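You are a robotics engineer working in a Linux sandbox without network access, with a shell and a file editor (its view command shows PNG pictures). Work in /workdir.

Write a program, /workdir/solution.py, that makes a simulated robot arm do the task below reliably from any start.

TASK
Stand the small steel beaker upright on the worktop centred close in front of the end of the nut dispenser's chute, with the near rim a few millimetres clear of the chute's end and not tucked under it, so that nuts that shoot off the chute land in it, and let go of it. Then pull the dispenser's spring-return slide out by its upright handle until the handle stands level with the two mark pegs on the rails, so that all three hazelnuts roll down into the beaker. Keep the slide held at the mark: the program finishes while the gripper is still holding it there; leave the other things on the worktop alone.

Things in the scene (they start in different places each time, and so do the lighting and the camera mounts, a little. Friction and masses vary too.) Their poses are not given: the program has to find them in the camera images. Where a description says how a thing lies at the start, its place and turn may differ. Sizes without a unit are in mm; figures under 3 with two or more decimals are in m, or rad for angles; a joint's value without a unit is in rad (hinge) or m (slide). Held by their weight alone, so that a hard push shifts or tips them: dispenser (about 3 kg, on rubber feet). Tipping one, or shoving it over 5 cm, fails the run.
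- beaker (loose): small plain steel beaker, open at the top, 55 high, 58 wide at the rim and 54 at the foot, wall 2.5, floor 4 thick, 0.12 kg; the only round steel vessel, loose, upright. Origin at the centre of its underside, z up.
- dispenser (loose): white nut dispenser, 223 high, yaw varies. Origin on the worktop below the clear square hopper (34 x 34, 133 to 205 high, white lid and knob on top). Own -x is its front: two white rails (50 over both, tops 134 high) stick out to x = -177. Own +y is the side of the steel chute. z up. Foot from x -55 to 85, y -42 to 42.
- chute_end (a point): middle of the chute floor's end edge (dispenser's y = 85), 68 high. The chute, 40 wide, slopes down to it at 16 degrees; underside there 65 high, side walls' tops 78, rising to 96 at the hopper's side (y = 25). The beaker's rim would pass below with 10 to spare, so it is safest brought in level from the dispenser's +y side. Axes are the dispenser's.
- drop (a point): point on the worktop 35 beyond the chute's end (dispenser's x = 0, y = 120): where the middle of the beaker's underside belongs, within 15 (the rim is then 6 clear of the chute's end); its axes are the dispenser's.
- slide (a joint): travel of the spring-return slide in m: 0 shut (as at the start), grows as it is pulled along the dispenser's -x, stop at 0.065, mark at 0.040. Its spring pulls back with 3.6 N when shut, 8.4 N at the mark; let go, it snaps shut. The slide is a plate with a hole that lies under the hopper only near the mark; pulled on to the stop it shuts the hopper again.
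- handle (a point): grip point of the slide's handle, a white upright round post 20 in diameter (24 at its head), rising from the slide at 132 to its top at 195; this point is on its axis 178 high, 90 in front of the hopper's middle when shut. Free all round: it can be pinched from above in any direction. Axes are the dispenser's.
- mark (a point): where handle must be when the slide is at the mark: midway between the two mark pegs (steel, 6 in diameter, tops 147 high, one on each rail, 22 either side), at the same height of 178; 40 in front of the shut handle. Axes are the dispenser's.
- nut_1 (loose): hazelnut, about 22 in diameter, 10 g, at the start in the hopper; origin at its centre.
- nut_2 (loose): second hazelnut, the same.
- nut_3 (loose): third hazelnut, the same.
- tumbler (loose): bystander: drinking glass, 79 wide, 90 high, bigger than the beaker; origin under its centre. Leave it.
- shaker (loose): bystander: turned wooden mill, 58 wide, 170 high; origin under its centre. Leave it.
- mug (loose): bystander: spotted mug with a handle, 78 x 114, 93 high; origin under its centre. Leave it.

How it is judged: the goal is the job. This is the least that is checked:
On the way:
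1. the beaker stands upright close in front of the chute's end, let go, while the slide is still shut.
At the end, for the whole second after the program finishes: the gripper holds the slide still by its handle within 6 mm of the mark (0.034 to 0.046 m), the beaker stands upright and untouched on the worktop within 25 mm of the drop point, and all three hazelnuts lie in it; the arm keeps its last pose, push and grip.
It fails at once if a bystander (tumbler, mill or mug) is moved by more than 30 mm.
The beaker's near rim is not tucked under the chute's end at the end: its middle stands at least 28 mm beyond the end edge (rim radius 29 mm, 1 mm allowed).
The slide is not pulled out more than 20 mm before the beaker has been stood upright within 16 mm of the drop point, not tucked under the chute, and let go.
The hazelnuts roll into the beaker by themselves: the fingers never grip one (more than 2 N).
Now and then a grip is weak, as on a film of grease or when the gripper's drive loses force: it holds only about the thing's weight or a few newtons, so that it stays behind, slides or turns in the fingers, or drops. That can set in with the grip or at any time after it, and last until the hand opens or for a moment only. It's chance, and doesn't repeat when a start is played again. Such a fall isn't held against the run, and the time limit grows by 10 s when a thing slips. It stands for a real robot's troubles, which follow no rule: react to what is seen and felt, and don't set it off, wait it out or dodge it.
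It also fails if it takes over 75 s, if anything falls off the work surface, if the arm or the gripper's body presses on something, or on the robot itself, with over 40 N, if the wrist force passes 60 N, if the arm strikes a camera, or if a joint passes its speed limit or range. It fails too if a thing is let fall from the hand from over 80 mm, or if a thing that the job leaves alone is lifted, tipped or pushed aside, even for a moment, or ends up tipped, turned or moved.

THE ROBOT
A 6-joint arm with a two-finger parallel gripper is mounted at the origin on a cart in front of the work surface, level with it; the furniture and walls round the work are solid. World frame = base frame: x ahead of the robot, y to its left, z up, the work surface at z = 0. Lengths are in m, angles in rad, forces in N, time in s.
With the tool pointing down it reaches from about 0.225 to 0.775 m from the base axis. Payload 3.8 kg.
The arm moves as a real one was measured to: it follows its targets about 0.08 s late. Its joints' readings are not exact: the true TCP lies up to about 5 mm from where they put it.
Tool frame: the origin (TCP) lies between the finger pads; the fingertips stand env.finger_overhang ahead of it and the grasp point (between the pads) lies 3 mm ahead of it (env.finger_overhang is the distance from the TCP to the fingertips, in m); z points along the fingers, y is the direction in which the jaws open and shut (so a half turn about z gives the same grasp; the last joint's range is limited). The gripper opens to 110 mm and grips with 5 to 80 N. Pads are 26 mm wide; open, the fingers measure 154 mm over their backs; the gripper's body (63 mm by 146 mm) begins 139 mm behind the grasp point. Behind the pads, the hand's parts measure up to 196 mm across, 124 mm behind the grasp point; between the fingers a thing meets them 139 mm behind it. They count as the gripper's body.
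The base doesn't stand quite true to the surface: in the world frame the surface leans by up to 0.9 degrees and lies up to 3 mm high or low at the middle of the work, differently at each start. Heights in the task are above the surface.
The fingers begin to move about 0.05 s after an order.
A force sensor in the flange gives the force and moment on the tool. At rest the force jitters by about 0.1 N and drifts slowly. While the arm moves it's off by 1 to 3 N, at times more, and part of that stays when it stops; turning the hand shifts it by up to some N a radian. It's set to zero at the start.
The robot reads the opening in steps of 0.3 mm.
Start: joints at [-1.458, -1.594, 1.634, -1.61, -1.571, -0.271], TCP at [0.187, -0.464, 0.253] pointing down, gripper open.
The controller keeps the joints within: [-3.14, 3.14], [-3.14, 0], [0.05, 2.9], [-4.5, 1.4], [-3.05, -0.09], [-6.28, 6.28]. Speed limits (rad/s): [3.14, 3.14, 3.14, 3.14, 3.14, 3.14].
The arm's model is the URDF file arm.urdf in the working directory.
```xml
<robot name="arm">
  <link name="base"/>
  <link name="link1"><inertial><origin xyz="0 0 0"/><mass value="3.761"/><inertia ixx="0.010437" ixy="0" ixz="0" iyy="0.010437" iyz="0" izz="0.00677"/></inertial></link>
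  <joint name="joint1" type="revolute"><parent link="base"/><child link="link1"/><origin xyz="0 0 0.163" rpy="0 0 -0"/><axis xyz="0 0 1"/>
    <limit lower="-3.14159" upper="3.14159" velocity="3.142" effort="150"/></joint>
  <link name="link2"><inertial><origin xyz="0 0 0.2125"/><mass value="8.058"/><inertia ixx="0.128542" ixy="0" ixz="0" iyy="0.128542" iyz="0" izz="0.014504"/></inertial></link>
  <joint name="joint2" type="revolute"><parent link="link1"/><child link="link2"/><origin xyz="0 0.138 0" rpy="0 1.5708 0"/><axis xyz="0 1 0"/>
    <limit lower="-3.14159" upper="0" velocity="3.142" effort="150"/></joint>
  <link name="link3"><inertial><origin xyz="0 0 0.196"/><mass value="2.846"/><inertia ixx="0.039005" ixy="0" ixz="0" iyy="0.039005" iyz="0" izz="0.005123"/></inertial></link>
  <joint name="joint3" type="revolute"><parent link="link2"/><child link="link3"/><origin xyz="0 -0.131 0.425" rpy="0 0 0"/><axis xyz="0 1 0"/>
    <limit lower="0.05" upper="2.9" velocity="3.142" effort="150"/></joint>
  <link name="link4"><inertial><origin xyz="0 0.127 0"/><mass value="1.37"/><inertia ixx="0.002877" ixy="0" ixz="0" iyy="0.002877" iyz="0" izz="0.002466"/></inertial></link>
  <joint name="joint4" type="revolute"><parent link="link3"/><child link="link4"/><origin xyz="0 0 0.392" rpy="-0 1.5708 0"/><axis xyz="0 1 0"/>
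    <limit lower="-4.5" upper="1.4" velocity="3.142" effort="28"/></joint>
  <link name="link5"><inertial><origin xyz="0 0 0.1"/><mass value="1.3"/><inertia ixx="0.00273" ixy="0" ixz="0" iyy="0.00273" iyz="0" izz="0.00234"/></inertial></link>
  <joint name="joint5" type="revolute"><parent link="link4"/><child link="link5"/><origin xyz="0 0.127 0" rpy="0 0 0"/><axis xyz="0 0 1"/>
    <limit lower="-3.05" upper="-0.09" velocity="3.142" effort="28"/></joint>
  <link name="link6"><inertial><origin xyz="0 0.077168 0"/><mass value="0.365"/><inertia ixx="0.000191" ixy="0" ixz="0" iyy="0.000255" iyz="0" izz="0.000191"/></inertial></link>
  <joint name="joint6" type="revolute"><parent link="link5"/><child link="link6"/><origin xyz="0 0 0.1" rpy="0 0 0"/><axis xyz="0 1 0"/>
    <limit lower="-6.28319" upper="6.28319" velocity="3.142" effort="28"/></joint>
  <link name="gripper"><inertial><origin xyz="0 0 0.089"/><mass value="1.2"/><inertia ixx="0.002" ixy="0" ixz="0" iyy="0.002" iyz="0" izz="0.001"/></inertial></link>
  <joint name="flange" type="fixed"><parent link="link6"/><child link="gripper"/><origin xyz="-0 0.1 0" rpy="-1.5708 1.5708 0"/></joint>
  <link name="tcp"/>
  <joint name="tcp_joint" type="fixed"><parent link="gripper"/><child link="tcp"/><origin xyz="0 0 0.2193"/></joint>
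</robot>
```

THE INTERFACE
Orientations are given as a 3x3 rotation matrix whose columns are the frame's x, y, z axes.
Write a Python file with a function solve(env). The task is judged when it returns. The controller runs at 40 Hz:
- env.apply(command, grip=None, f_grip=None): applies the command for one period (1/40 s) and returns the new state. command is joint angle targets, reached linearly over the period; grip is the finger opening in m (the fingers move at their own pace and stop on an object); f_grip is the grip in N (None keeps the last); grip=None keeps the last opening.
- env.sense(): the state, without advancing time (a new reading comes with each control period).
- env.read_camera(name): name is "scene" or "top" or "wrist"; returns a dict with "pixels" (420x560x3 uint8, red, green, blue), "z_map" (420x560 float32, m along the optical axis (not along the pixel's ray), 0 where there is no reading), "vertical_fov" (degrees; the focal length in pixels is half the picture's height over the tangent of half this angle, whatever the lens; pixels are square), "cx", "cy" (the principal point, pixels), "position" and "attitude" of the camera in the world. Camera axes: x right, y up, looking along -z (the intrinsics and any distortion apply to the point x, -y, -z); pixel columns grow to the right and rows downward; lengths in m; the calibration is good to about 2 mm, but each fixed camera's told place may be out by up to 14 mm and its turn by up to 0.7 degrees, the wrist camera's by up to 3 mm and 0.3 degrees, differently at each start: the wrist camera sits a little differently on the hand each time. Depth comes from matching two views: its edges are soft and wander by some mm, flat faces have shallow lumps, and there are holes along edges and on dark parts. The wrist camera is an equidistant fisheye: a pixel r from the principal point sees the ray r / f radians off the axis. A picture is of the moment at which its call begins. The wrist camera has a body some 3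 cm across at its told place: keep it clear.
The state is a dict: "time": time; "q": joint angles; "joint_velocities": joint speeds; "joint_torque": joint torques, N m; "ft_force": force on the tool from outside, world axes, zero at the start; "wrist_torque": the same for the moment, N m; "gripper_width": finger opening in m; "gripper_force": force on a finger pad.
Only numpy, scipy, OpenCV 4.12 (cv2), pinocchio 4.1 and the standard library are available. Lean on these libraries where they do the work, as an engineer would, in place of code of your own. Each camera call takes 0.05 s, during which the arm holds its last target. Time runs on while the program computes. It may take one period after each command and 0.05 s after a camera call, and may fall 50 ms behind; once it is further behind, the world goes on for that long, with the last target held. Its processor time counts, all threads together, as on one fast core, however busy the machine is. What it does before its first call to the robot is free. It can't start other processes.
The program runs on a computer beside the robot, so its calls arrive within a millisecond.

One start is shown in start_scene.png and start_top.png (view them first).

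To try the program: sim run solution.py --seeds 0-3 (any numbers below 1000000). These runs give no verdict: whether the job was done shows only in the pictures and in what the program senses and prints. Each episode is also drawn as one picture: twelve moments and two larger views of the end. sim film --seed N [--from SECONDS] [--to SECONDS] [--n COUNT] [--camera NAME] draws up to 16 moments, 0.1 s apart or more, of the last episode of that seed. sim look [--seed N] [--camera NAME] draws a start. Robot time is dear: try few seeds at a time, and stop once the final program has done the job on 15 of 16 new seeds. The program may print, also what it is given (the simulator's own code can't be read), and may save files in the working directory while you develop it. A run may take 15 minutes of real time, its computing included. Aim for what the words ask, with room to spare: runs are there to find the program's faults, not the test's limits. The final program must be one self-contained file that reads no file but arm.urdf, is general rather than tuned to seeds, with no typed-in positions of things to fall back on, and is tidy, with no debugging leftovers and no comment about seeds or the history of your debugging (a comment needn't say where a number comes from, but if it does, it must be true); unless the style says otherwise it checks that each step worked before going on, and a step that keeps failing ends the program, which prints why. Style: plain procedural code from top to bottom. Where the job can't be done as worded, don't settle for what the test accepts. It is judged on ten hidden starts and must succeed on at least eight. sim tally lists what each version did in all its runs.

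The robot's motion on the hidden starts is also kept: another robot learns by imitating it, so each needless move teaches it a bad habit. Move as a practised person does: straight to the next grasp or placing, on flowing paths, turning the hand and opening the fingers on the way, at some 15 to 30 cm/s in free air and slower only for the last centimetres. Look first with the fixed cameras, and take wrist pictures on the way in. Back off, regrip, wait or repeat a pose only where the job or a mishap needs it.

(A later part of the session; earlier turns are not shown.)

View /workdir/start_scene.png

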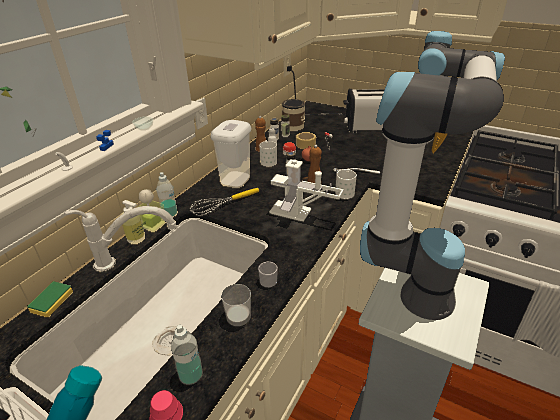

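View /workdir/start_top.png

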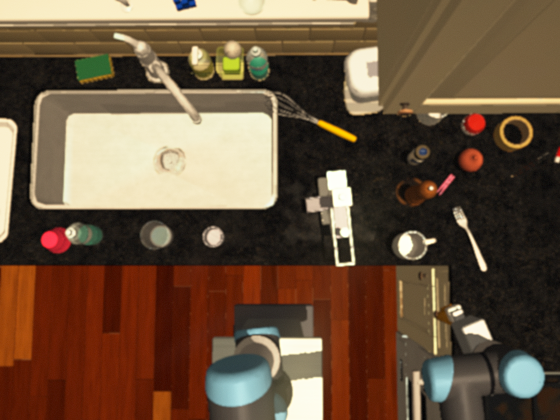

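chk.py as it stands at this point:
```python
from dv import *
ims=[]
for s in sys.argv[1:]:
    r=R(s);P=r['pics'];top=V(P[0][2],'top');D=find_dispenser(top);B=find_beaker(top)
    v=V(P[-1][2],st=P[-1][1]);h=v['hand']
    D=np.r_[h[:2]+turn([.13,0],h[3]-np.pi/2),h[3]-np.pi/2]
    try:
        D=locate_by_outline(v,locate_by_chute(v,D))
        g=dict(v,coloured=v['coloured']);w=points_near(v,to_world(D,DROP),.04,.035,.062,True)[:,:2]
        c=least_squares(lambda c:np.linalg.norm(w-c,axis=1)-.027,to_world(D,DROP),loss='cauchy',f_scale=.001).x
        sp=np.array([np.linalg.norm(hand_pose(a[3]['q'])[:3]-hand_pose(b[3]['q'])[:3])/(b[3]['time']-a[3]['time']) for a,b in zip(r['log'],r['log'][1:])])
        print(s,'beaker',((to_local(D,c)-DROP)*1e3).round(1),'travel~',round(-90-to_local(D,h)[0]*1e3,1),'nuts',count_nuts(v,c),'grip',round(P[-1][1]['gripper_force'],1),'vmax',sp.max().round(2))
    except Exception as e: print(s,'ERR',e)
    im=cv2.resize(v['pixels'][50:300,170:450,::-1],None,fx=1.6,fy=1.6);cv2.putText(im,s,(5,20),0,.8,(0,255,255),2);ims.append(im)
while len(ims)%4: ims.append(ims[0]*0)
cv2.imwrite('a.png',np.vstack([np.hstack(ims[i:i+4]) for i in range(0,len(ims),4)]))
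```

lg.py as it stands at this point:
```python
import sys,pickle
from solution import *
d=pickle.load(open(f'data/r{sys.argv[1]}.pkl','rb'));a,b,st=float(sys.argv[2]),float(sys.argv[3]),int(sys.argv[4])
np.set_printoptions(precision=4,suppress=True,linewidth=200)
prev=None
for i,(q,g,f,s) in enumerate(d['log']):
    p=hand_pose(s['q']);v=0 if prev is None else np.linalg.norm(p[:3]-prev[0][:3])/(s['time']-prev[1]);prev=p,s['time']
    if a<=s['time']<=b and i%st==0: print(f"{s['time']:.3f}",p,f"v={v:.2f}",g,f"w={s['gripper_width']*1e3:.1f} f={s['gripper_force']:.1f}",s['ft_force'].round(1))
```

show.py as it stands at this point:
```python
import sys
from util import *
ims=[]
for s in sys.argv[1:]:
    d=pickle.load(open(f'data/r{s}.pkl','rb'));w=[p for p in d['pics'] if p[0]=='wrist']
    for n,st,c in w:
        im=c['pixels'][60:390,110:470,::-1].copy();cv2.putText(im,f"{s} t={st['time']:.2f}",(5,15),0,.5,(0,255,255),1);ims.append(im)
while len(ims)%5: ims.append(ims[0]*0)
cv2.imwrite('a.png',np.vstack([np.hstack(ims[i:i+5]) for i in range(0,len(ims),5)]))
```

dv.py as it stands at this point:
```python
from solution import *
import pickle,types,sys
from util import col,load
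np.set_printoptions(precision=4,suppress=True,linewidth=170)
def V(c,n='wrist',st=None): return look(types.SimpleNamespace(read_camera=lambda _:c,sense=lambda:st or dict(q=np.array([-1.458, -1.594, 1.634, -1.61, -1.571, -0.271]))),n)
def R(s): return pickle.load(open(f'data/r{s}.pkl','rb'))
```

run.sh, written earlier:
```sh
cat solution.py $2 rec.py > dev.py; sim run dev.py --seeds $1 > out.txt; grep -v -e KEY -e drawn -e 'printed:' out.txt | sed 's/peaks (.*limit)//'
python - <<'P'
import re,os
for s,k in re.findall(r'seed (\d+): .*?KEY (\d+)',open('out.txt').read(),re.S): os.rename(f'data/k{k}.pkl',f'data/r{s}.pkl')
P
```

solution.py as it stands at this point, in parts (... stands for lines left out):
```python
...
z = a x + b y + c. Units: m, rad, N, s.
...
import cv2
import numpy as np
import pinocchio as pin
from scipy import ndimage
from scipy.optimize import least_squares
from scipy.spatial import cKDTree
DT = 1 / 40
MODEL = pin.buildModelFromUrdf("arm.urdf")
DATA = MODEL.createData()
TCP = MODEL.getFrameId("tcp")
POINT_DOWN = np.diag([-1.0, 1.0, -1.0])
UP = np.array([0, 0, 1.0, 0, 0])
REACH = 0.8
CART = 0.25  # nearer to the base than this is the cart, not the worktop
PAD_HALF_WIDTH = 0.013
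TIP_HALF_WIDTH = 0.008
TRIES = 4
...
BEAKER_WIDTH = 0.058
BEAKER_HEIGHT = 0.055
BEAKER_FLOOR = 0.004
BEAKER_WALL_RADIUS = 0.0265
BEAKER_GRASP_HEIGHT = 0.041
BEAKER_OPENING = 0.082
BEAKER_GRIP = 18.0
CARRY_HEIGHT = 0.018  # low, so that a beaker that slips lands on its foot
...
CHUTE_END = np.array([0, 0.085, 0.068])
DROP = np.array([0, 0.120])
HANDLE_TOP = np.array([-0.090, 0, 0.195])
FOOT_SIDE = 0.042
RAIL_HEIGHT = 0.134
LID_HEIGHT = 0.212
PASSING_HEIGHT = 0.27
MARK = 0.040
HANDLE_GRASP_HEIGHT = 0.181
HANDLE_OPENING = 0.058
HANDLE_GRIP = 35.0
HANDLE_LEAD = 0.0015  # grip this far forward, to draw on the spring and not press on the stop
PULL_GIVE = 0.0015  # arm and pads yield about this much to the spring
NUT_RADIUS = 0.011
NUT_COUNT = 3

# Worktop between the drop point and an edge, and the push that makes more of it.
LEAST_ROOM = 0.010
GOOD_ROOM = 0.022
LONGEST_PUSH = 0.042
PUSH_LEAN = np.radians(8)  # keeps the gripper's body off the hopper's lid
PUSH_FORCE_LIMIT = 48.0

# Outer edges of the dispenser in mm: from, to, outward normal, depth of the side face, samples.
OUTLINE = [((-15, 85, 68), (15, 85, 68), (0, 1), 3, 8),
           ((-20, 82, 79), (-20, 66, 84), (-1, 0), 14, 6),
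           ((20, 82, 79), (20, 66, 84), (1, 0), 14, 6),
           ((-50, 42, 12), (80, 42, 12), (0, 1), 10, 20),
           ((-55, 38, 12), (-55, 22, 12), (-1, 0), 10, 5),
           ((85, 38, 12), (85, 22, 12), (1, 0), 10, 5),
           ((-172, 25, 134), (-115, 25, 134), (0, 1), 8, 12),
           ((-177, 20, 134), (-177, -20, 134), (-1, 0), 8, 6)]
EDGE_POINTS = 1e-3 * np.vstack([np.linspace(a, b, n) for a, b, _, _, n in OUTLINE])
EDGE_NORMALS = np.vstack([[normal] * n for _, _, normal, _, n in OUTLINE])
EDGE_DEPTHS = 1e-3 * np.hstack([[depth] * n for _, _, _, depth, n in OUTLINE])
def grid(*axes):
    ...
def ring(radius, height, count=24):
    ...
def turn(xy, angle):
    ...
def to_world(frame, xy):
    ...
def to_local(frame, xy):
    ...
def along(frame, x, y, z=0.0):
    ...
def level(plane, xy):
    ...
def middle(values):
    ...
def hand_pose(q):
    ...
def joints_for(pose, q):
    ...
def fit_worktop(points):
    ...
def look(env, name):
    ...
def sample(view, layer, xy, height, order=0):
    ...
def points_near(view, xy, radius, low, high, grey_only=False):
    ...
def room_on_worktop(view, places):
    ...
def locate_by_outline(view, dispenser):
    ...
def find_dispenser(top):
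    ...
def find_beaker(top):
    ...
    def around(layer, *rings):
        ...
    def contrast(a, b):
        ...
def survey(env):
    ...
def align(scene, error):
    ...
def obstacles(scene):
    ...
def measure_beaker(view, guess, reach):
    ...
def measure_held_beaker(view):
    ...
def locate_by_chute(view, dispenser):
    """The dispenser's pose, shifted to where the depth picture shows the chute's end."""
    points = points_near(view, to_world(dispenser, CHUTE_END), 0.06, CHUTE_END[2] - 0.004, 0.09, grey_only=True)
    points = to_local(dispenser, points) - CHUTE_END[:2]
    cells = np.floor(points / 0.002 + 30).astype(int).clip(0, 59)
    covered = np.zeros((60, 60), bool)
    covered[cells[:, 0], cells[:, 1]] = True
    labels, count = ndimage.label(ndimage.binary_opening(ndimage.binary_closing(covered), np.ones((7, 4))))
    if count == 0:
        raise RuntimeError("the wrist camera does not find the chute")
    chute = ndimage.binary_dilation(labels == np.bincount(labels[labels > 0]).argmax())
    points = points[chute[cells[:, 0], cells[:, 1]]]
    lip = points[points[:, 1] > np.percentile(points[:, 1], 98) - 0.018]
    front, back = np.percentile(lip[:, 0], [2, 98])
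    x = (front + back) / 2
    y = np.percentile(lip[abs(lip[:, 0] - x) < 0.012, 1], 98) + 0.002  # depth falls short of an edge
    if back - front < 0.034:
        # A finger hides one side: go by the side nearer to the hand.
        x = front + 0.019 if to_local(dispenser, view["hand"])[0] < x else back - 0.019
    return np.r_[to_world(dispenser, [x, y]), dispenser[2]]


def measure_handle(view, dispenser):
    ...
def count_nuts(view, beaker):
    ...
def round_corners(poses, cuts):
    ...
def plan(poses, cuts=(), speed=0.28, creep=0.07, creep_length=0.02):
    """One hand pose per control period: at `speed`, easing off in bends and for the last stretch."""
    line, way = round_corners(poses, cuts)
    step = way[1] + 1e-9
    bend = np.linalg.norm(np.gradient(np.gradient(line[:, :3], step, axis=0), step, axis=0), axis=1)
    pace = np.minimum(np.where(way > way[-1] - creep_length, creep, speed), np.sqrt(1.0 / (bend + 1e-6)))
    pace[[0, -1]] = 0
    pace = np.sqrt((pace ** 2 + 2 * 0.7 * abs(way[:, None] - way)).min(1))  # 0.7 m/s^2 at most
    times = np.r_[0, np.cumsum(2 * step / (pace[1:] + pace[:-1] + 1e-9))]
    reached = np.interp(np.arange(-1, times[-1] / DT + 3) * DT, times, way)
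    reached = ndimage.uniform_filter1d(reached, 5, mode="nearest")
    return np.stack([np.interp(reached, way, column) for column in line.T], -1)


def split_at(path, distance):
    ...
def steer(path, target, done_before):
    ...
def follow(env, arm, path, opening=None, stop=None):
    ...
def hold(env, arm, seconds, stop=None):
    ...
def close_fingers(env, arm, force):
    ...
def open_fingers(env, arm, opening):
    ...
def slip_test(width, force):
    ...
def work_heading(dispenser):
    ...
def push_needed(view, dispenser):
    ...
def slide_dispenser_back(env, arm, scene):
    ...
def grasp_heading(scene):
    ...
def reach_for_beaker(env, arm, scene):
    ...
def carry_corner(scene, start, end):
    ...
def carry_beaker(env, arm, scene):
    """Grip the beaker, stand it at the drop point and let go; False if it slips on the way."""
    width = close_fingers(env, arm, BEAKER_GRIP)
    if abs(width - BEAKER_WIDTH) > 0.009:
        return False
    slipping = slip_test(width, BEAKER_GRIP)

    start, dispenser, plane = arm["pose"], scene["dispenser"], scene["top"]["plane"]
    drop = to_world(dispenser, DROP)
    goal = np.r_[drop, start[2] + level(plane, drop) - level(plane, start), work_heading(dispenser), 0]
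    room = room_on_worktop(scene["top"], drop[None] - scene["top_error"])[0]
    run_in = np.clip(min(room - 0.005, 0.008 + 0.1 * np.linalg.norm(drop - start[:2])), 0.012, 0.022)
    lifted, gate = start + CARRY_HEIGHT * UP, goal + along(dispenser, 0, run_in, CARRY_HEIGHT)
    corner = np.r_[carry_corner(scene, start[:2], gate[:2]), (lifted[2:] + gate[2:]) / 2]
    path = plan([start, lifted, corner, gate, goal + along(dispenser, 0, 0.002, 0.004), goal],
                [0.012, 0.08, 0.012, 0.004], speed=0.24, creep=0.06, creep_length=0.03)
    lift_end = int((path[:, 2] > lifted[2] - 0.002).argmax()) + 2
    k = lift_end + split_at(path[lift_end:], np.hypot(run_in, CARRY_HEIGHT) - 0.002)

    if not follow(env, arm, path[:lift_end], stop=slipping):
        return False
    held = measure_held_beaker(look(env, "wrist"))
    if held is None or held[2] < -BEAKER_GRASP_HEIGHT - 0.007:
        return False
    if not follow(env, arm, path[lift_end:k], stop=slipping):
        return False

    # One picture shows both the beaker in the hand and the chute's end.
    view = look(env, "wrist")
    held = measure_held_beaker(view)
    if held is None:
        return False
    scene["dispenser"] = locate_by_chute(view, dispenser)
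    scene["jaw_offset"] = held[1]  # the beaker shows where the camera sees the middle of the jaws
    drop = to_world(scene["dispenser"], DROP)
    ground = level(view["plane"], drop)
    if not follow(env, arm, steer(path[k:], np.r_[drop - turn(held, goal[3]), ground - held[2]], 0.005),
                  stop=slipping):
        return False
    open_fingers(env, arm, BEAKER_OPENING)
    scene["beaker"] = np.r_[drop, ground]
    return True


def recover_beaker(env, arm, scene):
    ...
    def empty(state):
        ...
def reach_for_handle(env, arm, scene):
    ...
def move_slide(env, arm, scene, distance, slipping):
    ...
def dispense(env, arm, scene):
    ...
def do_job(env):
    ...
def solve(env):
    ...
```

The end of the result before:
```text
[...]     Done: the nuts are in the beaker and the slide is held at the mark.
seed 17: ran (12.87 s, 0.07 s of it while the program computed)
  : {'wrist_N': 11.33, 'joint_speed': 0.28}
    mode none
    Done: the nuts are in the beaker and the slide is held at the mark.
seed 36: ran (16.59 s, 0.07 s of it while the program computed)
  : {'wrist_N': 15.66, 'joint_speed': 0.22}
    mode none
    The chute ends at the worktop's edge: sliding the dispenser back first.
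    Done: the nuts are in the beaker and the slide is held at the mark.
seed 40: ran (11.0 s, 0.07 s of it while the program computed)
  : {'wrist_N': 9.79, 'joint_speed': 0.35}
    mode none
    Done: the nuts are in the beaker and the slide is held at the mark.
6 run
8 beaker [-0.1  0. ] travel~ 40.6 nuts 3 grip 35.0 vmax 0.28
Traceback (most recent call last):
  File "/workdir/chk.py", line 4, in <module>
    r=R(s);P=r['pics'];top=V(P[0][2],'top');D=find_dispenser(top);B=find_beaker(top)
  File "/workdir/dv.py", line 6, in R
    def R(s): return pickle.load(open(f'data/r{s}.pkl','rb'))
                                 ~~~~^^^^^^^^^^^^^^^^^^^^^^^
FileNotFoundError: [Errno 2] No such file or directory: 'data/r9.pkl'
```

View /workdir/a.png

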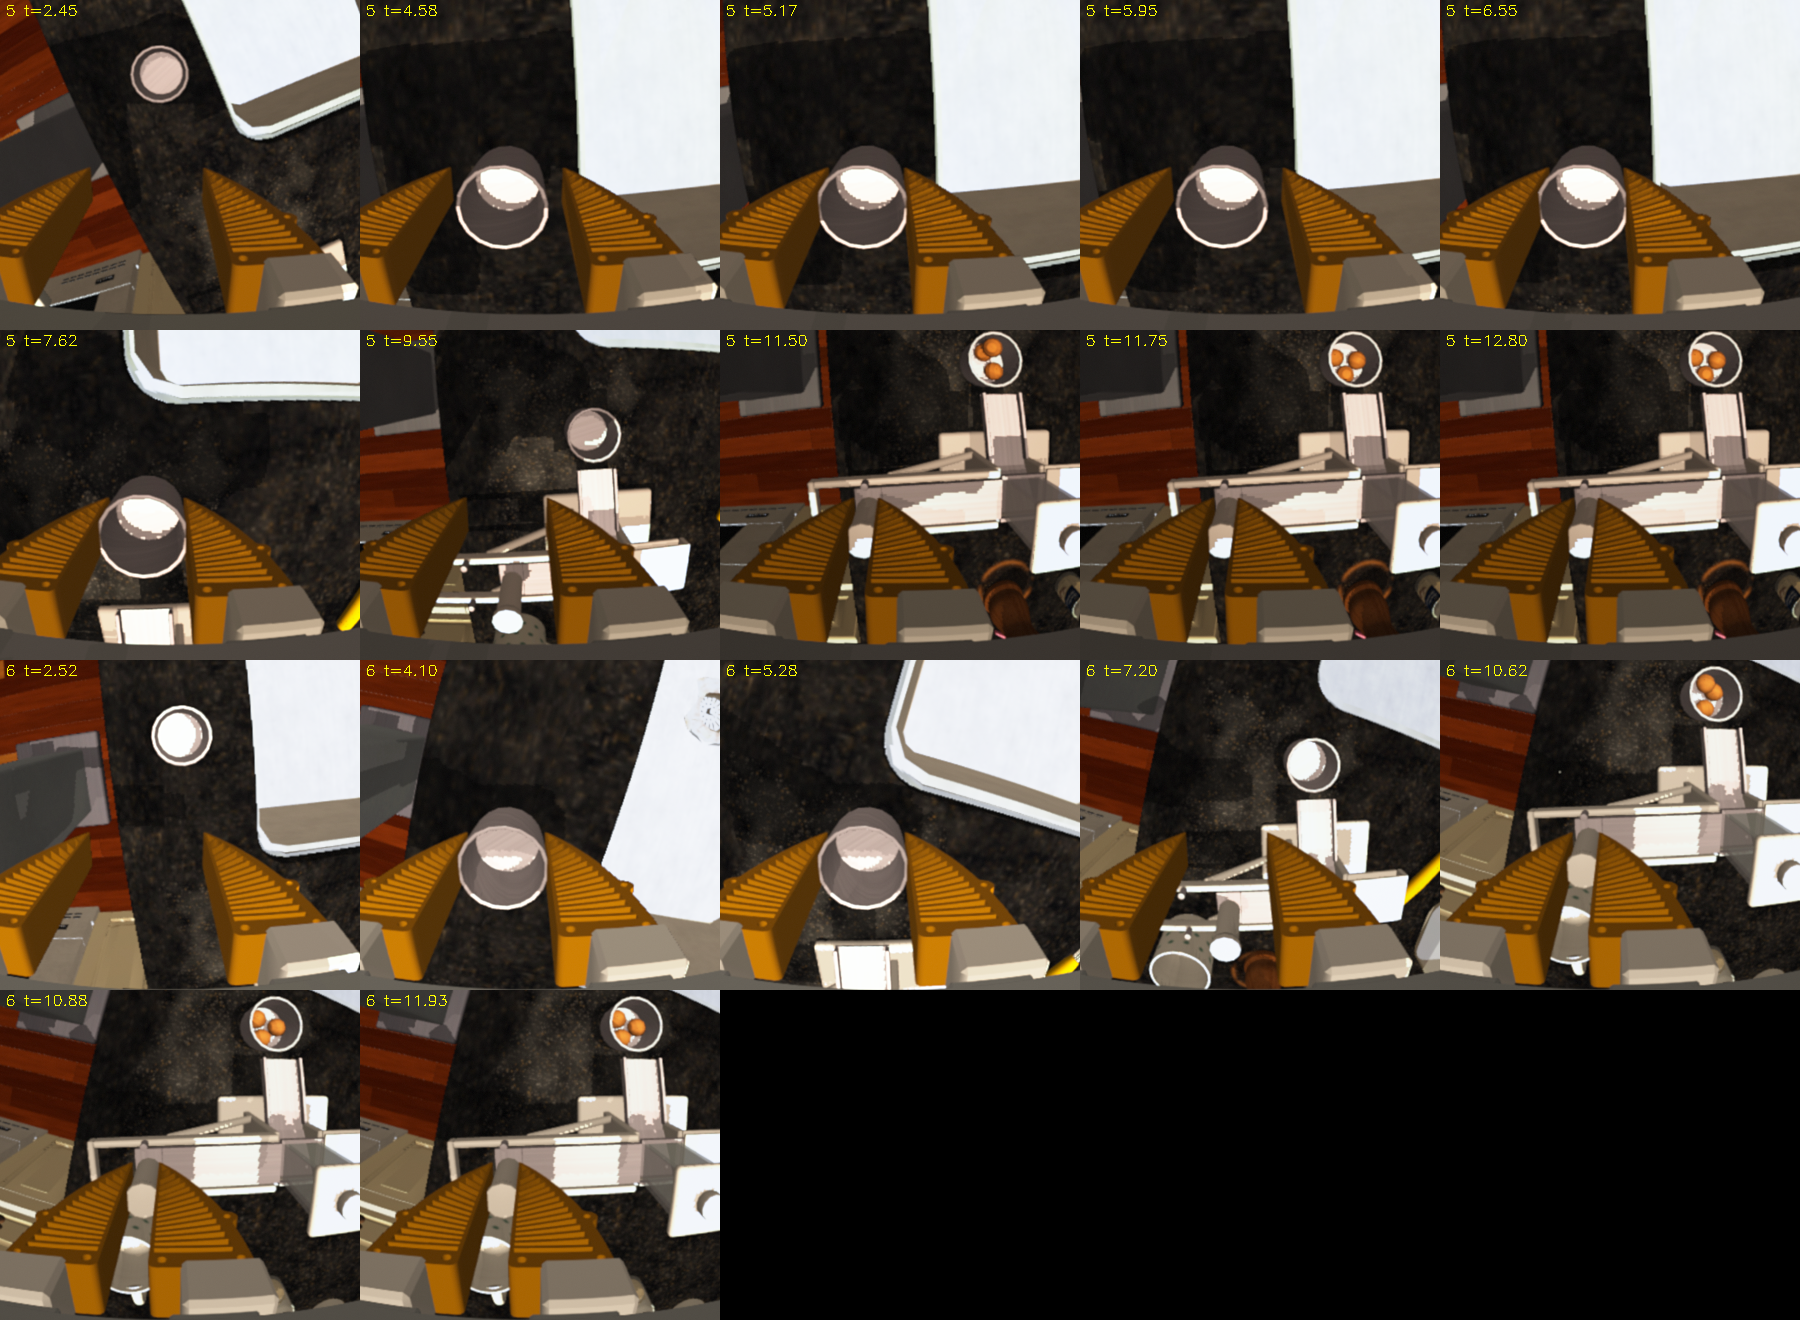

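```bash
cd /workdir; mv data/r8.pkl data/r9.pkl; python - <<'E'
s=open('solution.py').read()
a='''    step = way[1] + 1e-9
'''
assert a in s
s=s.replace(a,'''    if way[-1] < 1e-4:
        return line[-1:]
    step = way[1]
''').replace("(pace[1:] + pace[:-1] + 1e-9)","(pace[1:] + pace[:-1])")
open('solution.py','w').write(s)
s=open('run.sh').read().replace("r'seed (\\d+): .*?KEY","r'seed (\\d+): (?:(?!\\nseed).)*?KEY");open('run.sh','w').write(s)
E
python -c "
from solution import *
p=np.array([.5,0,.04,1,0])
for d in(0,5e-5,2e-4,1e-3,.02):print(len(plan([p,p+d*UP])),len(plan([p,p+d*UP,p-.1*UP],[.05])),len(plan([p,p+.1*UP,p+.1*UP+d,p+.2*UP],[.05,.05])))"
bash run.sh 8 inj2.py; python chk.py 8 9 11 17 36 40;python lg.py 8 4.6 5.8 3
```

View /workdir/a.png

```text
1 41 56
1 41 56
6 41 57
8 41 63
20 48 63
seed 8: ran (13.12 s)
  : {'wrist_N': 12.19, 'joint_speed': 0.31}
    mode blip
    The beaker slipped.
    Done: the nuts are in the beaker and the slide is held at the mark.
1 run
8 beaker [-1.2  1.8] travel~ 39.5 nuts 3 grip 35.0 vmax 0.29
9 beaker [-0.1  0. ] travel~ 40.6 nuts 3 grip 35.0 vmax 0.28
11 beaker [-2.3  0.2] travel~ 41.7 nuts 3 grip 35.2 vmax 0.3
17 beaker [-1.3  1.2] travel~ 40.1 nuts 3 grip 35.0 vmax 0.28
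36 beaker [-1.1  3.3] travel~ 40.5 nuts 3 grip 35.0 vmax 0.28
40 beaker [-0.6  3.8] travel~ 37.1 nuts 3 grip 35.0 vmax 0.32
4.600 [ 0.4454  0.0707  0.0609  1.9203 -0.0001] v=0.24 0.064 w=55.4 f=18.0 [ 8.4 13.2  1. ]
4.675 [ 0.4525  0.0542  0.061   1.9202 -0.    ] v=0.24 0.0 w=60.5 f=0.0 [10.5 12.5  1.2]
4.750 [0.4563 0.0452 0.0609 1.919  0.0006] v=0.07 None w=55.4 f=20.0 [ 8.2  9.7 -0.1]
4.825 [0.4572 0.0441 0.0597 1.9195 0.0005] v=0.02 0.082 w=55.4 f=18.9 [ 9.6 16.6 14.6]
4.900 [0.4569 0.0441 0.0583 1.92   0.0003] v=0.03 0.082 w=64.6 f=0.0 [ 9.2 12.9 -0.4]
5.025 [ 0.4566  0.0442  0.0577  1.9202 -0.    ] v=0.00 None w=80.7 f=0.0 [ 9.1 12.7  0.4]
5.100 [0.4567 0.0442 0.0576 1.9202 0.    ] v=0.01 None w=81.7 f=0.0 [ 8.9 12.7  0.9]
5.175 [0.4568 0.0441 0.056  1.9203 0.0003] v=0.03 None w=82.1 f=0.0 [ 8.8 12.2  1.2]
5.250 [0.4568 0.0442 0.052  1.9203 0.0002] v=0.06 None w=82.1 f=0.0 [ 9.4 13.1  0.2]
5.325 [0.4567 0.0442 0.0472 1.9203 0.    ] v=0.06 None w=82.1 f=0.0 [ 8.7 12.4 -0.7]
5.400 [ 0.4566  0.0442  0.0441  1.9202 -0.0001] v=0.03 None w=82.1 f=0.0 [ 8.4 12.1 -0.9]
5.475 [ 0.4565  0.0442  0.043   1.9202 -0.0002] v=0.01 0.0 w=82.1 f=0.0 [ 9.1 12.6  0.2]
5.550 [ 0.4566  0.0442  0.0429  1.9202 -0.0001] v=0.00 0.0 w=65.0 f=0.0 [ 9.4 13.2  0.7]
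5.625 [ 0.4566  0.0442  0.043   1.9203 -0.    ] v=0.00 0.0 w=55.4 f=18.0 [ 9.5 13.2  0. ]
5.700 [ 0.4566  0.0442  0.043   1.9203 -0.    ] v=0.00 None w=55.4 f=18.0 [ 9.1 13.  -0.4]
5.775 [ 0.4565  0.0442  0.0434  1.9202 -0.0003] v=0.01 None w=55.4 f=18.0 [ 9.3 12.9 -1.4]
```

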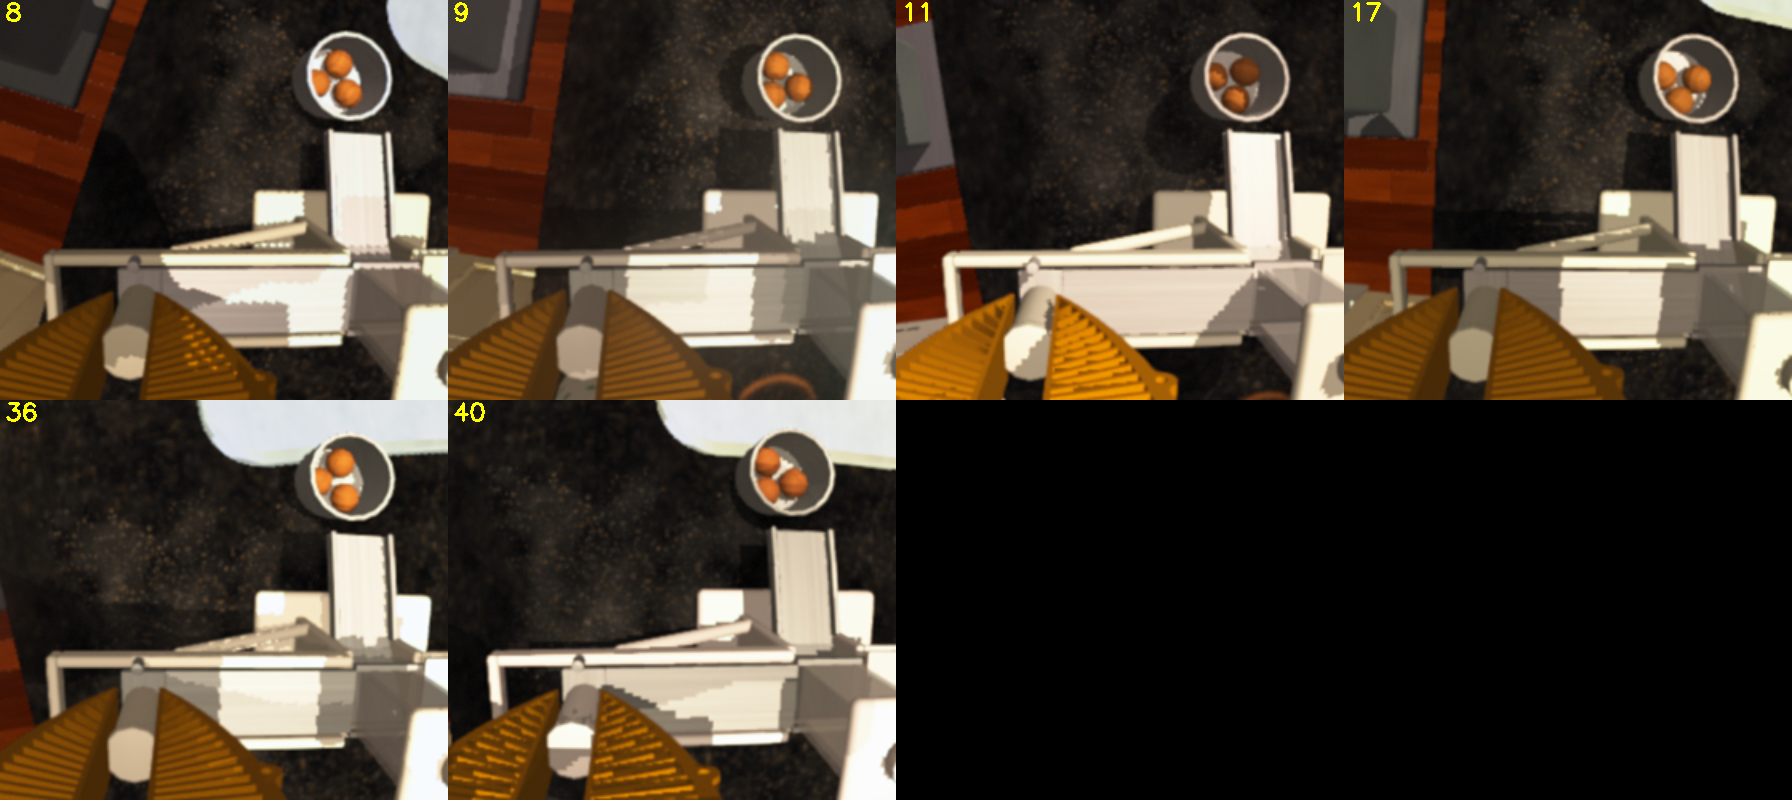

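```bash
cd /workdir; python - <<'E'
s=open('solution.py').read()
def rep(a,b):
    global s
    assert s.count(a)==1,a
    s=s.replace(a,b)
rep("LEAST_ROOM = 0.010","LEAST_ROOM = 0.012")
rep('''    if not follow(env, arm, steer(path[k:], np.r_[drop - turn(held, goal[3]), ground - held[2]], 0.005),
                  stop=slipping):
''','''    last_stretch = steer(path[k:], np.r_[drop - turn(held, goal[3]), ground - held[2]], 0.005)
    if not follow(env, arm, last_stretch, stop=slip_test(width, 0)):  # so near, a weaker grip will do
''')
rep('''    chute = ndimage.binary_dilation''','''    chute = ndimage.binary_dilation''')
open('solution.py','w').write(s)
E
sed -n '425,760p' solution.py; awk 'length>120' solution.py; sim run solution.py --seeds 1000-1007 | sed 's/peaks (.*limit)//' | grep -v printed
```

```text
    pace = np.sqrt((pace ** 2 + 2 * 0.7 * abs(way[:, None] - way)).min(1))  # 0.7 m/s^2 at most
    times = np.r_[0, np.cumsum(2 * step / (pace[1:] + pace[:-1]))]
    reached = np.interp(np.arange(-1, times[-1] / DT + 3) * DT, times, way)
    reached = ndimage.uniform_filter1d(reached, 5, mode="nearest")
    return np.stack([np.interp(reached, way, column) for column in line.T], -1)


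def split_at(path, distance):
    """Index at which the path first comes within `distance` of its end."""
    return int((np.linalg.norm(path[:, :3] - path[-1, :3], axis=1) < distance).argmax())


def steer(path, target, done_before):
    """The path bent smoothly to end at the target (x, y, z), the bend complete `done_before` short of it."""
    steps = max(split_at(path, done_before), min(len(path), 10))
    t = np.minimum(np.arange(1, len(path) + 1) / steps, 1)[:, None]
    return path + t * t * (3 - 2 * t) * np.r_[target - path[-1, :3], 0, 0]


def follow(env, arm, path, opening=None, stop=None):
    """Run along the path; False if `stop(state)` cut it short."""
    for pose in path:
        arm["q"], arm["pose"] = joints_for(pose, arm["q"]), pose
        state = env.apply(arm["q"], opening)
        if stop and stop(state):
            return False
    return True


def hold(env, arm, seconds, stop=None):
    return follow(env, arm, [arm["pose"]] * round(seconds / DT), stop=stop)


def close_fingers(env, arm, force):
    """Close until the fingers come to rest; return their opening."""
    widths = []
    while len(widths) < 6 or (np.ptp(widths[-3:]) > 0.0004 and len(widths) < 60):
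        widths.append(env.apply(arm["q"], 0.0, force)["gripper_width"])
    return widths[-1]


def open_fingers(env, arm, opening):
    if follow(env, arm, [arm["pose"]] * 60, opening, stop=lambda state: state["gripper_width"] > opening - 0.008):
        raise RuntimeError("the fingers do not open")


def slip_test(width, force):
    """A test for `follow`: has the grip given way since it closed at this width?"""
    return lambda state: abs(state["gripper_width"] - width) > 0.002 or state["gripper_force"] < 0.4 * force


def work_heading(dispenser):
    """Jaws along the slide, with the wrist camera on the chute's side, clear of the hopper."""
    return dispenser[2] + np.pi / 2


# ---------------------------------------------------------------- making room for the beaker

def push_needed(view, dispenser):
    """How far the dispenser must slide away from its chute's side for the beaker to stand safely."""
    pushes = np.arange(0, LONGEST_PUSH + 1e-6, 0.002)
    room = room_on_worktop(view, to_world(dispenser, DROP - pushes[:, None] * [0, 1]))
    return 0.0 if room[0] > LEAST_ROOM else pushes[np.minimum(room, GOOD_ROOM).argmax()]


def slide_dispenser_back(env, arm, scene):
    """Push low on the dispenser's foot with the fingertips, one on either side of the chute."""
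    start, dispenser = arm["pose"], scene["dispenser"]
    gap, tips = 0.014, env.finger_overhang
    stance = [0.008, FOOT_SIDE + TIP_HALF_WIDTH + tips * np.sin(PUSH_LEAN) + gap]
    goal = np.r_[to_world(dispenser, stance), tips + 0.008, work_heading(dispenser), PUSH_LEAN]
    above = goal + along(dispenser, 0, 0.045, PASSING_HEIGHT - goal[2])
    path = plan([start, above, goal + 0.07 * UP, goal], [0.05, 0.04])
    k = split_at(path, 0.19)
    follow(env, arm, path[:k], BEAKER_OPENING)
    view = look(env, "wrist")
    seen = locate_by_outline(view, locate_by_chute(view, dispenser))
    align(scene, to_world(seen, CHUTE_END) - to_world(dispenser, CHUTE_END))
    dispenser = scene["dispenser"] = seen
    push = max(push_needed(view, dispenser), GOOD_ROOM - LEAST_ROOM)
    place = to_world(dispenser, stance)
    follow(env, arm, steer(path[k:], np.r_[place, level(view["plane"], place) + goal[2]], 0.06))

    # The foot is low, so feel for the worktop and push just above it.
    free = env.sense()["ft_force"]
    down = plan([arm["pose"], arm["pose"] - 0.018 * UP], speed=0.015, creep=0.015)
    if follow(env, arm, down, stop=lambda state: state["ft_force"][2] - free[2] > 4):
        raise RuntimeError("the fingertips do not find the worktop beside the dispenser")
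    skim = arm["pose"] + 0.0035 * UP
    path = plan([arm["pose"], skim, skim + along(dispenser, 0, -gap - push)], [0.003], speed=0.035, creep=0.035)
    if not follow(env, arm, path, stop=lambda state: np.linalg.norm(state["ft_force"] - free) > PUSH_FORCE_LIMIT):
        follow(env, arm, plan([arm["pose"], arm["pose"] + along(dispenser, 0, gap)]))
        raise RuntimeError("the chute ends over the worktop's edge and the dispenser will not slide back")

    view = look(env, "wrist")
    moved = np.r_[to_world(dispenser, [0, -push]), dispenser[2]]
    scene["dispenser"] = locate_by_chute(view, moved)
    if room_on_worktop(view, to_world(scene["dispenser"], [DROP]))[0] < LEAST_ROOM / 2:
        raise RuntimeError("there is still no worktop in front of the chute for the beaker to stand on")


# ---------------------------------------------------------------- the beaker

def grasp_heading(scene):
    """The heading nearest to the one for setting down that leaves room round both fingers."""
    fingers = grid([-PAD_HALF_WIDTH, PAD_HALF_WIDTH], [-0.07, -0.055, -0.04, 0.04, 0.055, 0.07])
    turns = np.radians(np.arange(-60, 61, 5))
    headings = work_heading(scene["dispenser"]) + turns
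    room = obstacles(scene).query(scene["beaker"][:2] + turn(fingers, headings[:, None]))[0].min(1)
    return headings[(np.minimum(room, 0.02) - 0.002 * abs(turns)).argmax()]


def reach_for_beaker(env, arm, scene):
    """Go down round the beaker, correcting its place from a wrist picture on the way."""
    start, dispenser = arm["pose"], scene["dispenser"]
    goal = np.r_[scene["beaker"], grasp_heading(scene), 0] + BEAKER_GRASP_HEIGHT * UP
    above = goal + 0.11 * UP
    start_side, goal_side = to_local(dispenser, np.array([start, goal]))[:, 1]
    if start_side < 0:  # stay higher than the dispenser until it is passed
        past = start + (above - start) * min((0.1 - start_side) / (goal_side - start_side), 0.75)
        past[2] = PASSING_HEIGHT
        path = plan([start, past, above, goal], [0.1, 0.07])
    elif start[2] < 0.1:  # rise from beside the chute
        path = plan([start, start + along(dispenser, 0, 0.03, 0.13), above, goal], [0.05, 0.05])
    else:
        path = plan([start, above, goal], [0.05])
    overhead = (np.linalg.norm(path[:, :2] - goal[:2], axis=1) < 0.06) & (path[:, 2] > above[2] - 0.03)
    k = int(overhead.argmax())
    follow(env, arm, path[:k], BEAKER_OPENING)
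    beaker = measure_beaker(look(env, "wrist"), goal, 0.045)
    if beaker is None:
        raise RuntimeError("the wrist camera does not find the beaker standing upright")
    align(scene, beaker[:2] - goal[:2])
    scene["beaker"] = beaker
    follow(env, arm, steer(path[k:], beaker + [0, 0, BEAKER_GRASP_HEIGHT], 0.07), BEAKER_OPENING)


def carry_corner(scene, start, end):
    """A point to carry the beaker through, so that it keeps over the worktop and clear of things."""
    choices = grid([0.5, 0.7, 0.85], np.arange(-0.4, 0.41, 0.05))
    corners = start + choices[:, :1] * (end - start) + choices[:, 1:] * turn(end - start, np.pi / 2)
    lines = np.r_[np.linspace(start, corners, 25), np.linspace(corners, end, 25)]
    steps = np.linalg.norm(np.diff(lines, axis=0), axis=-1)
    feet = lines[1:, :, None] + ring(0.025, 0, 8)[:, :2] - scene["top_error"]
    overhang = (sample(scene["top"], "heights", feet, 0) < -0.02).mean(-1)
    crowding = 0.045 - np.minimum(obstacles(scene).query(lines[1:], distance_upper_bound=0.045)[0], 0.045)
    return corners[(steps * (1 + 4 * overhang + 200 * crowding)).sum(0).argmin()]


def carry_beaker(env, arm, scene):
    """Grip the beaker, stand it at the drop point and let go; False if it slips on the way."""
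    width = close_fingers(env, arm, BEAKER_GRIP)
    if abs(width - BEAKER_WIDTH) > 0.009:
        return False
    slipping = slip_test(width, BEAKER_GRIP)

    start, dispenser, plane = arm["pose"], scene["dispenser"], scene["top"]["plane"]
    drop = to_world(dispenser, DROP)
    goal = np.r_[drop, start[2] + level(plane, drop) - level(plane, start), work_heading(dispenser), 0]
    room = room_on_worktop(scene["top"], drop[None] - scene["top_error"])[0]
    run_in = np.clip(min(room - 0.005, 0.008 + 0.1 * np.linalg.norm(drop - start[:2])), 0.012, 0.022)
    lifted, gate = start + CARRY_HEIGHT * UP, goal + along(dispenser, 0, run_in, CARRY_HEIGHT)
    corner = np.r_[carry_corner(scene, start[:2], gate[:2]), (lifted[2:] + gate[2:]) / 2]
    path = plan([start, lifted, corner, gate, goal + along(dispenser, 0, 0.002, 0.004), goal],
                [0.012, 0.08, 0.012, 0.004], speed=0.24, creep=0.06, creep_length=0.03)
    lift_end = int((path[:, 2] > lifted[2] - 0.002).argmax()) + 2
    k = lift_end + split_at(path[lift_end:], np.hypot(run_in, CARRY_HEIGHT) - 0.002)

    if not follow(env, arm, path[:lift_end], stop=slipping):
        return False
    held = measure_held_beaker(look(env, "wrist"))
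    if held is None or held[2] < -BEAKER_GRASP_HEIGHT - 0.007:
        return False
    if not follow(env, arm, path[lift_end:k], stop=slipping):
        return False

    # One picture shows both the beaker in the hand and the chute's end.
    view = look(env, "wrist")
    held = measure_held_beaker(view)
    if held is None:
        return False
    scene["dispenser"] = locate_by_chute(view, dispenser)
    scene["jaw_offset"] = held[1]  # the beaker shows where the camera sees the middle of the jaws
    drop = to_world(scene["dispenser"], DROP)
    ground = level(view["plane"], drop)
    last_stretch = steer(path[k:], np.r_[drop - turn(held, goal[3]), ground - held[2]], 0.005)
    if not follow(env, arm, last_stretch, stop=slip_test(width, 0)):  # so near, a weaker grip will do
        return False
    open_fingers(env, arm, BEAKER_OPENING)
    scene["beaker"] = np.r_[drop, ground]
    return True


def recover_beaker(env, arm, scene):
    """After a slip: set the beaker down, let go, and get the open fingers round it again."""
    plane, here = scene["top"]["plane"], arm["pose"]
    ground = scene["beaker"][2] + level(plane, here) - level(plane, scene["beaker"])
    low = np.r_[here[:2], ground + BEAKER_GRASP_HEIGHT, here[3:]]
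    free = env.sense()["ft_force"][2]

    def empty(state):
        return state["gripper_width"] < BEAKER_WIDTH - 0.009

    follow(env, arm, plan([here, low], speed=0.05, creep=0.05),
           stop=lambda state: empty(state) or state["ft_force"][2] - free > 6)
    if not empty(env.sense()):
        open_fingers(env, arm, BEAKER_OPENING)
        beaker = measure_beaker(look(env, "wrist"), low, 0.03)
        if beaker is not None and np.linalg.norm(beaker[:2] - low[:2]) < 0.007:
            scene["beaker"] = beaker
            follow(env, arm, plan([arm["pose"], low]))
            return
    follow(env, arm, plan([arm["pose"], low + 0.12 * UP], creep_length=0), BEAKER_OPENING)
    beaker = measure_beaker(look(env, "wrist"), low, 0.12)
    if beaker is None:
        raise RuntimeError("the beaker slipped and is not standing near the hand")
    scene["beaker"] = beaker
    reach_for_beaker(env, arm, scene)


# ---------------------------------------------------------------- the slide

def reach_for_handle(env, arm, scene):
    """Rise from the beaker and go round the handle; False if the beaker is seen to stand wrong."""
    start, dispenser = arm["pose"], scene["dispenser"]
    goal = np.r_[to_world(dispenser, HANDLE_TOP), scene["beaker"][2] + HANDLE_GRASP_HEIGHT, start[3:]]
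    path = plan([start, start + 0.095 * UP, goal + along(dispenser, 0, 0.085, 0.02), goal], [0.04, 0.035])
    clear, k = int((path[:, 2] > start[2] + 0.06).argmax()), split_at(path, 0.055)
    follow(env, arm, path[:clear])
    follow(env, arm, path[clear:k], HANDLE_OPENING)

    view = look(env, "wrist")
    dispenser = scene["dispenser"] = locate_by_outline(view, locate_by_chute(view, dispenser))
    beaker = measure_beaker(view, scene["beaker"], 0.04)
    if beaker is None:
        raise RuntimeError("the beaker is not standing in front of the chute")
    scene["beaker"] = beaker
    aside, beyond = to_local(dispenser, beaker) - DROP
    if abs(aside) > 0.008 or not -0.005 < beyond < 0.008:
        return False

    aim = along(dispenser, scene["jaw_offset"] - HANDLE_LEAD, 0, HANDLE_GRASP_HEIGHT - HANDLE_TOP[2])
    follow(env, arm, steer(path[k:], measure_handle(view, dispenser) + aim[:3], 0.02))
    return True


def move_slide(env, arm, scene, distance, slipping):
    goal = arm["pose"] + along(scene["dispenser"], -distance, 0)
    return follow(env, arm, plan([arm["pose"], goal], speed=0.08, creep=0.05, creep_length=0.01), stop=slipping)


def dispense(env, arm, scene):
    """Grip the handle and hold it at the mark until the nuts are in the beaker; False if it slips."""
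    width = close_fingers(env, arm, HANDLE_GRIP)
    if not 0.012 < width < 0.028:
        return False
    slipping = slip_test(width, HANDLE_GRIP)
    if not move_slide(env, arm, scene, MARK - HANDLE_LEAD + PULL_GIVE, slipping):
        return False

    was_full = False
    for round_number in range(1, 33):
        if not hold(env, arm, 0.2, stop=slipping):
            return False
        view = look(env, "wrist")
        jaws = to_local(locate_by_outline(view, scene["dispenser"]), view["hand"])[0] - scene["jaw_offset"]
        short = MARK - (HANDLE_TOP[0] - jaws)
        full = count_nuts(view, scene["beaker"]) == NUT_COUNT
        if abs(short) > 0.003:
            moves = [short]
        elif full and was_full:
            return not slipping(env.sense())
        elif not full and round_number % 8 == 0:
            moves = [0.005, -0.010, 0.005]  # shake a stuck nut loose
        else:
            moves = []
        if not all(move_slide(env, arm, scene, move, slipping) for move in moves):
            return False
        was_full = full
    raise RuntimeError("the slide is held at the mark, but not all the nuts show in the beaker")


# ---------------------------------------------------------------- the job

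def do_job(env):
    q = np.array(env.sense()["q"])
    arm = {"q": q, "pose": hand_pose(q)}
    scene = survey(env)

    if push_needed(scene["top"], scene["dispenser"]) > 0:
        print("The chute ends at the worktop's edge: sliding the dispenser back first.")
        slide_dispenser_back(env, arm, scene)

    reach_for_beaker(env, arm, scene)
    for _ in range(TRIES):
        if not carry_beaker(env, arm, scene):
            print("The beaker slipped.")
            recover_beaker(env, arm, scene)
        elif not reach_for_handle(env, arm, scene):
            print("The beaker does not stand at the drop point.")
            reach_for_beaker(env, arm, scene)
        else:
            break
    else:
        raise RuntimeError("the beaker could not be stood at the drop point")

    shut = arm["pose"]
    for _ in range(TRIES):
        if dispense(env, arm, scene):
            return
        print("The handle slipped.")
        follow(env, arm, plan([arm["pose"], shut], speed=0.1))
        open_fingers(env, arm, HANDLE_OPENING)
    raise RuntimeError("the handle keeps slipping")


def solve(env):
    try:
        do_job(env)
        print("Done: the nuts are in the beaker and the slide is held at the mark.")
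    except RuntimeError as trouble:
        print(f"Stopped: {trouble}.")
seed 1000: ran (7.83 s, 0.06 s of it while the program computed)
  : {'wrist_N': 19.55, 'joint_speed': 0.25}
    The chute ends at the worktop's edge: sliding the dispenser back first.
    Stopped: there is still no worktop in front of the chute for the beaker to stand on.
seed 1001: ran (11.09 s, 0.07 s of it while the program computed)
  : {'wrist_N': 9.48, 'joint_speed': 0.25}
    Done: the nuts are in the beaker and the slide is held at the mark.
seed 1002: ran (16.48 s, 0.06 s of it while the program computed)
  : {'wrist_N': 17.06, 'joint_speed': 0.29}
    The chute ends at the worktop's edge: sliding the dispenser back first.
    Done: the nuts are in the beaker and the slide is held at the mark.
seed 1003: ran (11.15 s, 0.07 s of it while the program computed)
  : {'wrist_N': 9.42, 'joint_speed': 0.26}
    Done: the nuts are in the beaker and the slide is held at the mark.
seed 1004: ran (10.61 s, 0.06 s of it while the program computed)
  : {'wrist_N': 11.28, 'joint_speed': 0.29}
    Done: the nuts are in the beaker and the slide is held at the mark.
seed 1005: ran (10.47 s)
  : {'wrist_N': 9.69, 'joint_speed': 0.32}
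    Done: the nuts are in the beaker and the slide is held at the mark.
seed 1006: ran (10.2 s)
  : {'wrist_N': 12.01, 'joint_speed': 0.31}
    Done: the nuts are in the beaker and the slide is held at the mark.
seed 1007: ran (10.95 s)
  : {'wrist_N': 12.39, 'joint_speed': 0.25}
    Done: the nuts are in the beaker and the slide is held at the mark.
seed 1000 drawn, picture: /workdir/pics/film_85_1000.png
seed 1001 drawn, picture: /workdir/pics/film_85_1001.png
seed 1002 drawn, picture: /workdir/pics/film_85_1002.png
seed 1003 drawn, picture: /workdir/pics/film_85_1003.png
seed 1004 drawn, picture: /workdir/pics/film_85_1004.png
seed 1005 drawn, picture: /workdir/pics/film_85_1005.png
seed 1006 drawn, picture: /workdir/pics/film_85_1006.png
seed 1007 drawn, picture: /workdir/pics/film_85_1007.png
8 run
```

View /workdir/pics/film_85_1000.png

```bash
cd /workdir; bash run.sh 1000; python show.py 1000; cat > t14.py <<'E'
from dv import *
P=R(sys.argv[1])['pics'];top=V(P[0][2],'top');D=find_dispenser(top);ps=np.arange(0,.08,.008)
print(D,room_on_worktop(top,to_world(D,DROP-ps[:,None]*[0,1])))
v=V(P[1][2],st=P[1][1]);D=locate_by_outline(v,locate_by_chute(v,D));print(D,room_on_worktop(v,to_world(D,DROP-ps[:,None]*[0,1])))
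v=V(P[2][2],st=P[2][1]);E=locate_by_chute(v,np.r_[to_world(D,[0,-.03]),D[2]]);print(to_local(D,E),room_on_worktop(v,to_world(E,[DROP])))
E
python t14.py 1000
```

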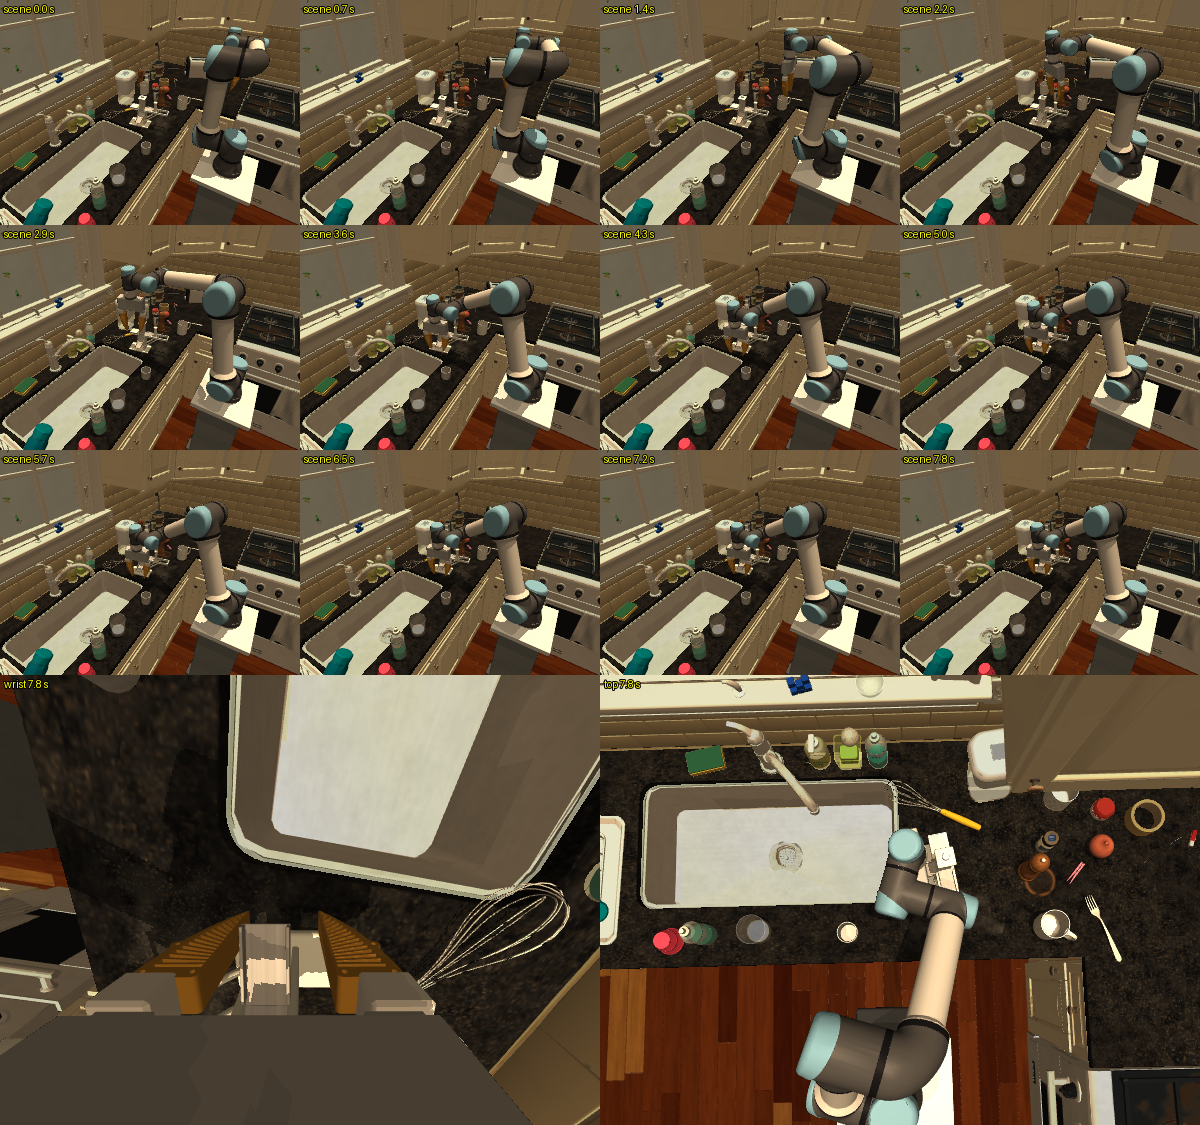

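```text
seed 1000: ran (8.85 s)
  : {'wrist_N': 20.17, 'joint_speed': 0.25}
    The chute ends at the worktop's edge: sliding the dispenser back first.
    Stopped: there is still no worktop in front of the chute for the beaker to stand on.
1 run
[ 0.6123 -0.0982  0.1787] [-0.0433 -0.0356 -0.028  -0.0203 -0.0126 -0.0048  0.0029  0.0107  0.0185  0.0262]
[ 0.6074 -0.1038  0.1797] [-0.0386 -0.0312 -0.0237 -0.0162 -0.0085 -0.0006  0.0072  0.0151  0.023   0.0308]
[-0.0003 -0.039 ] [-0.0036]
```

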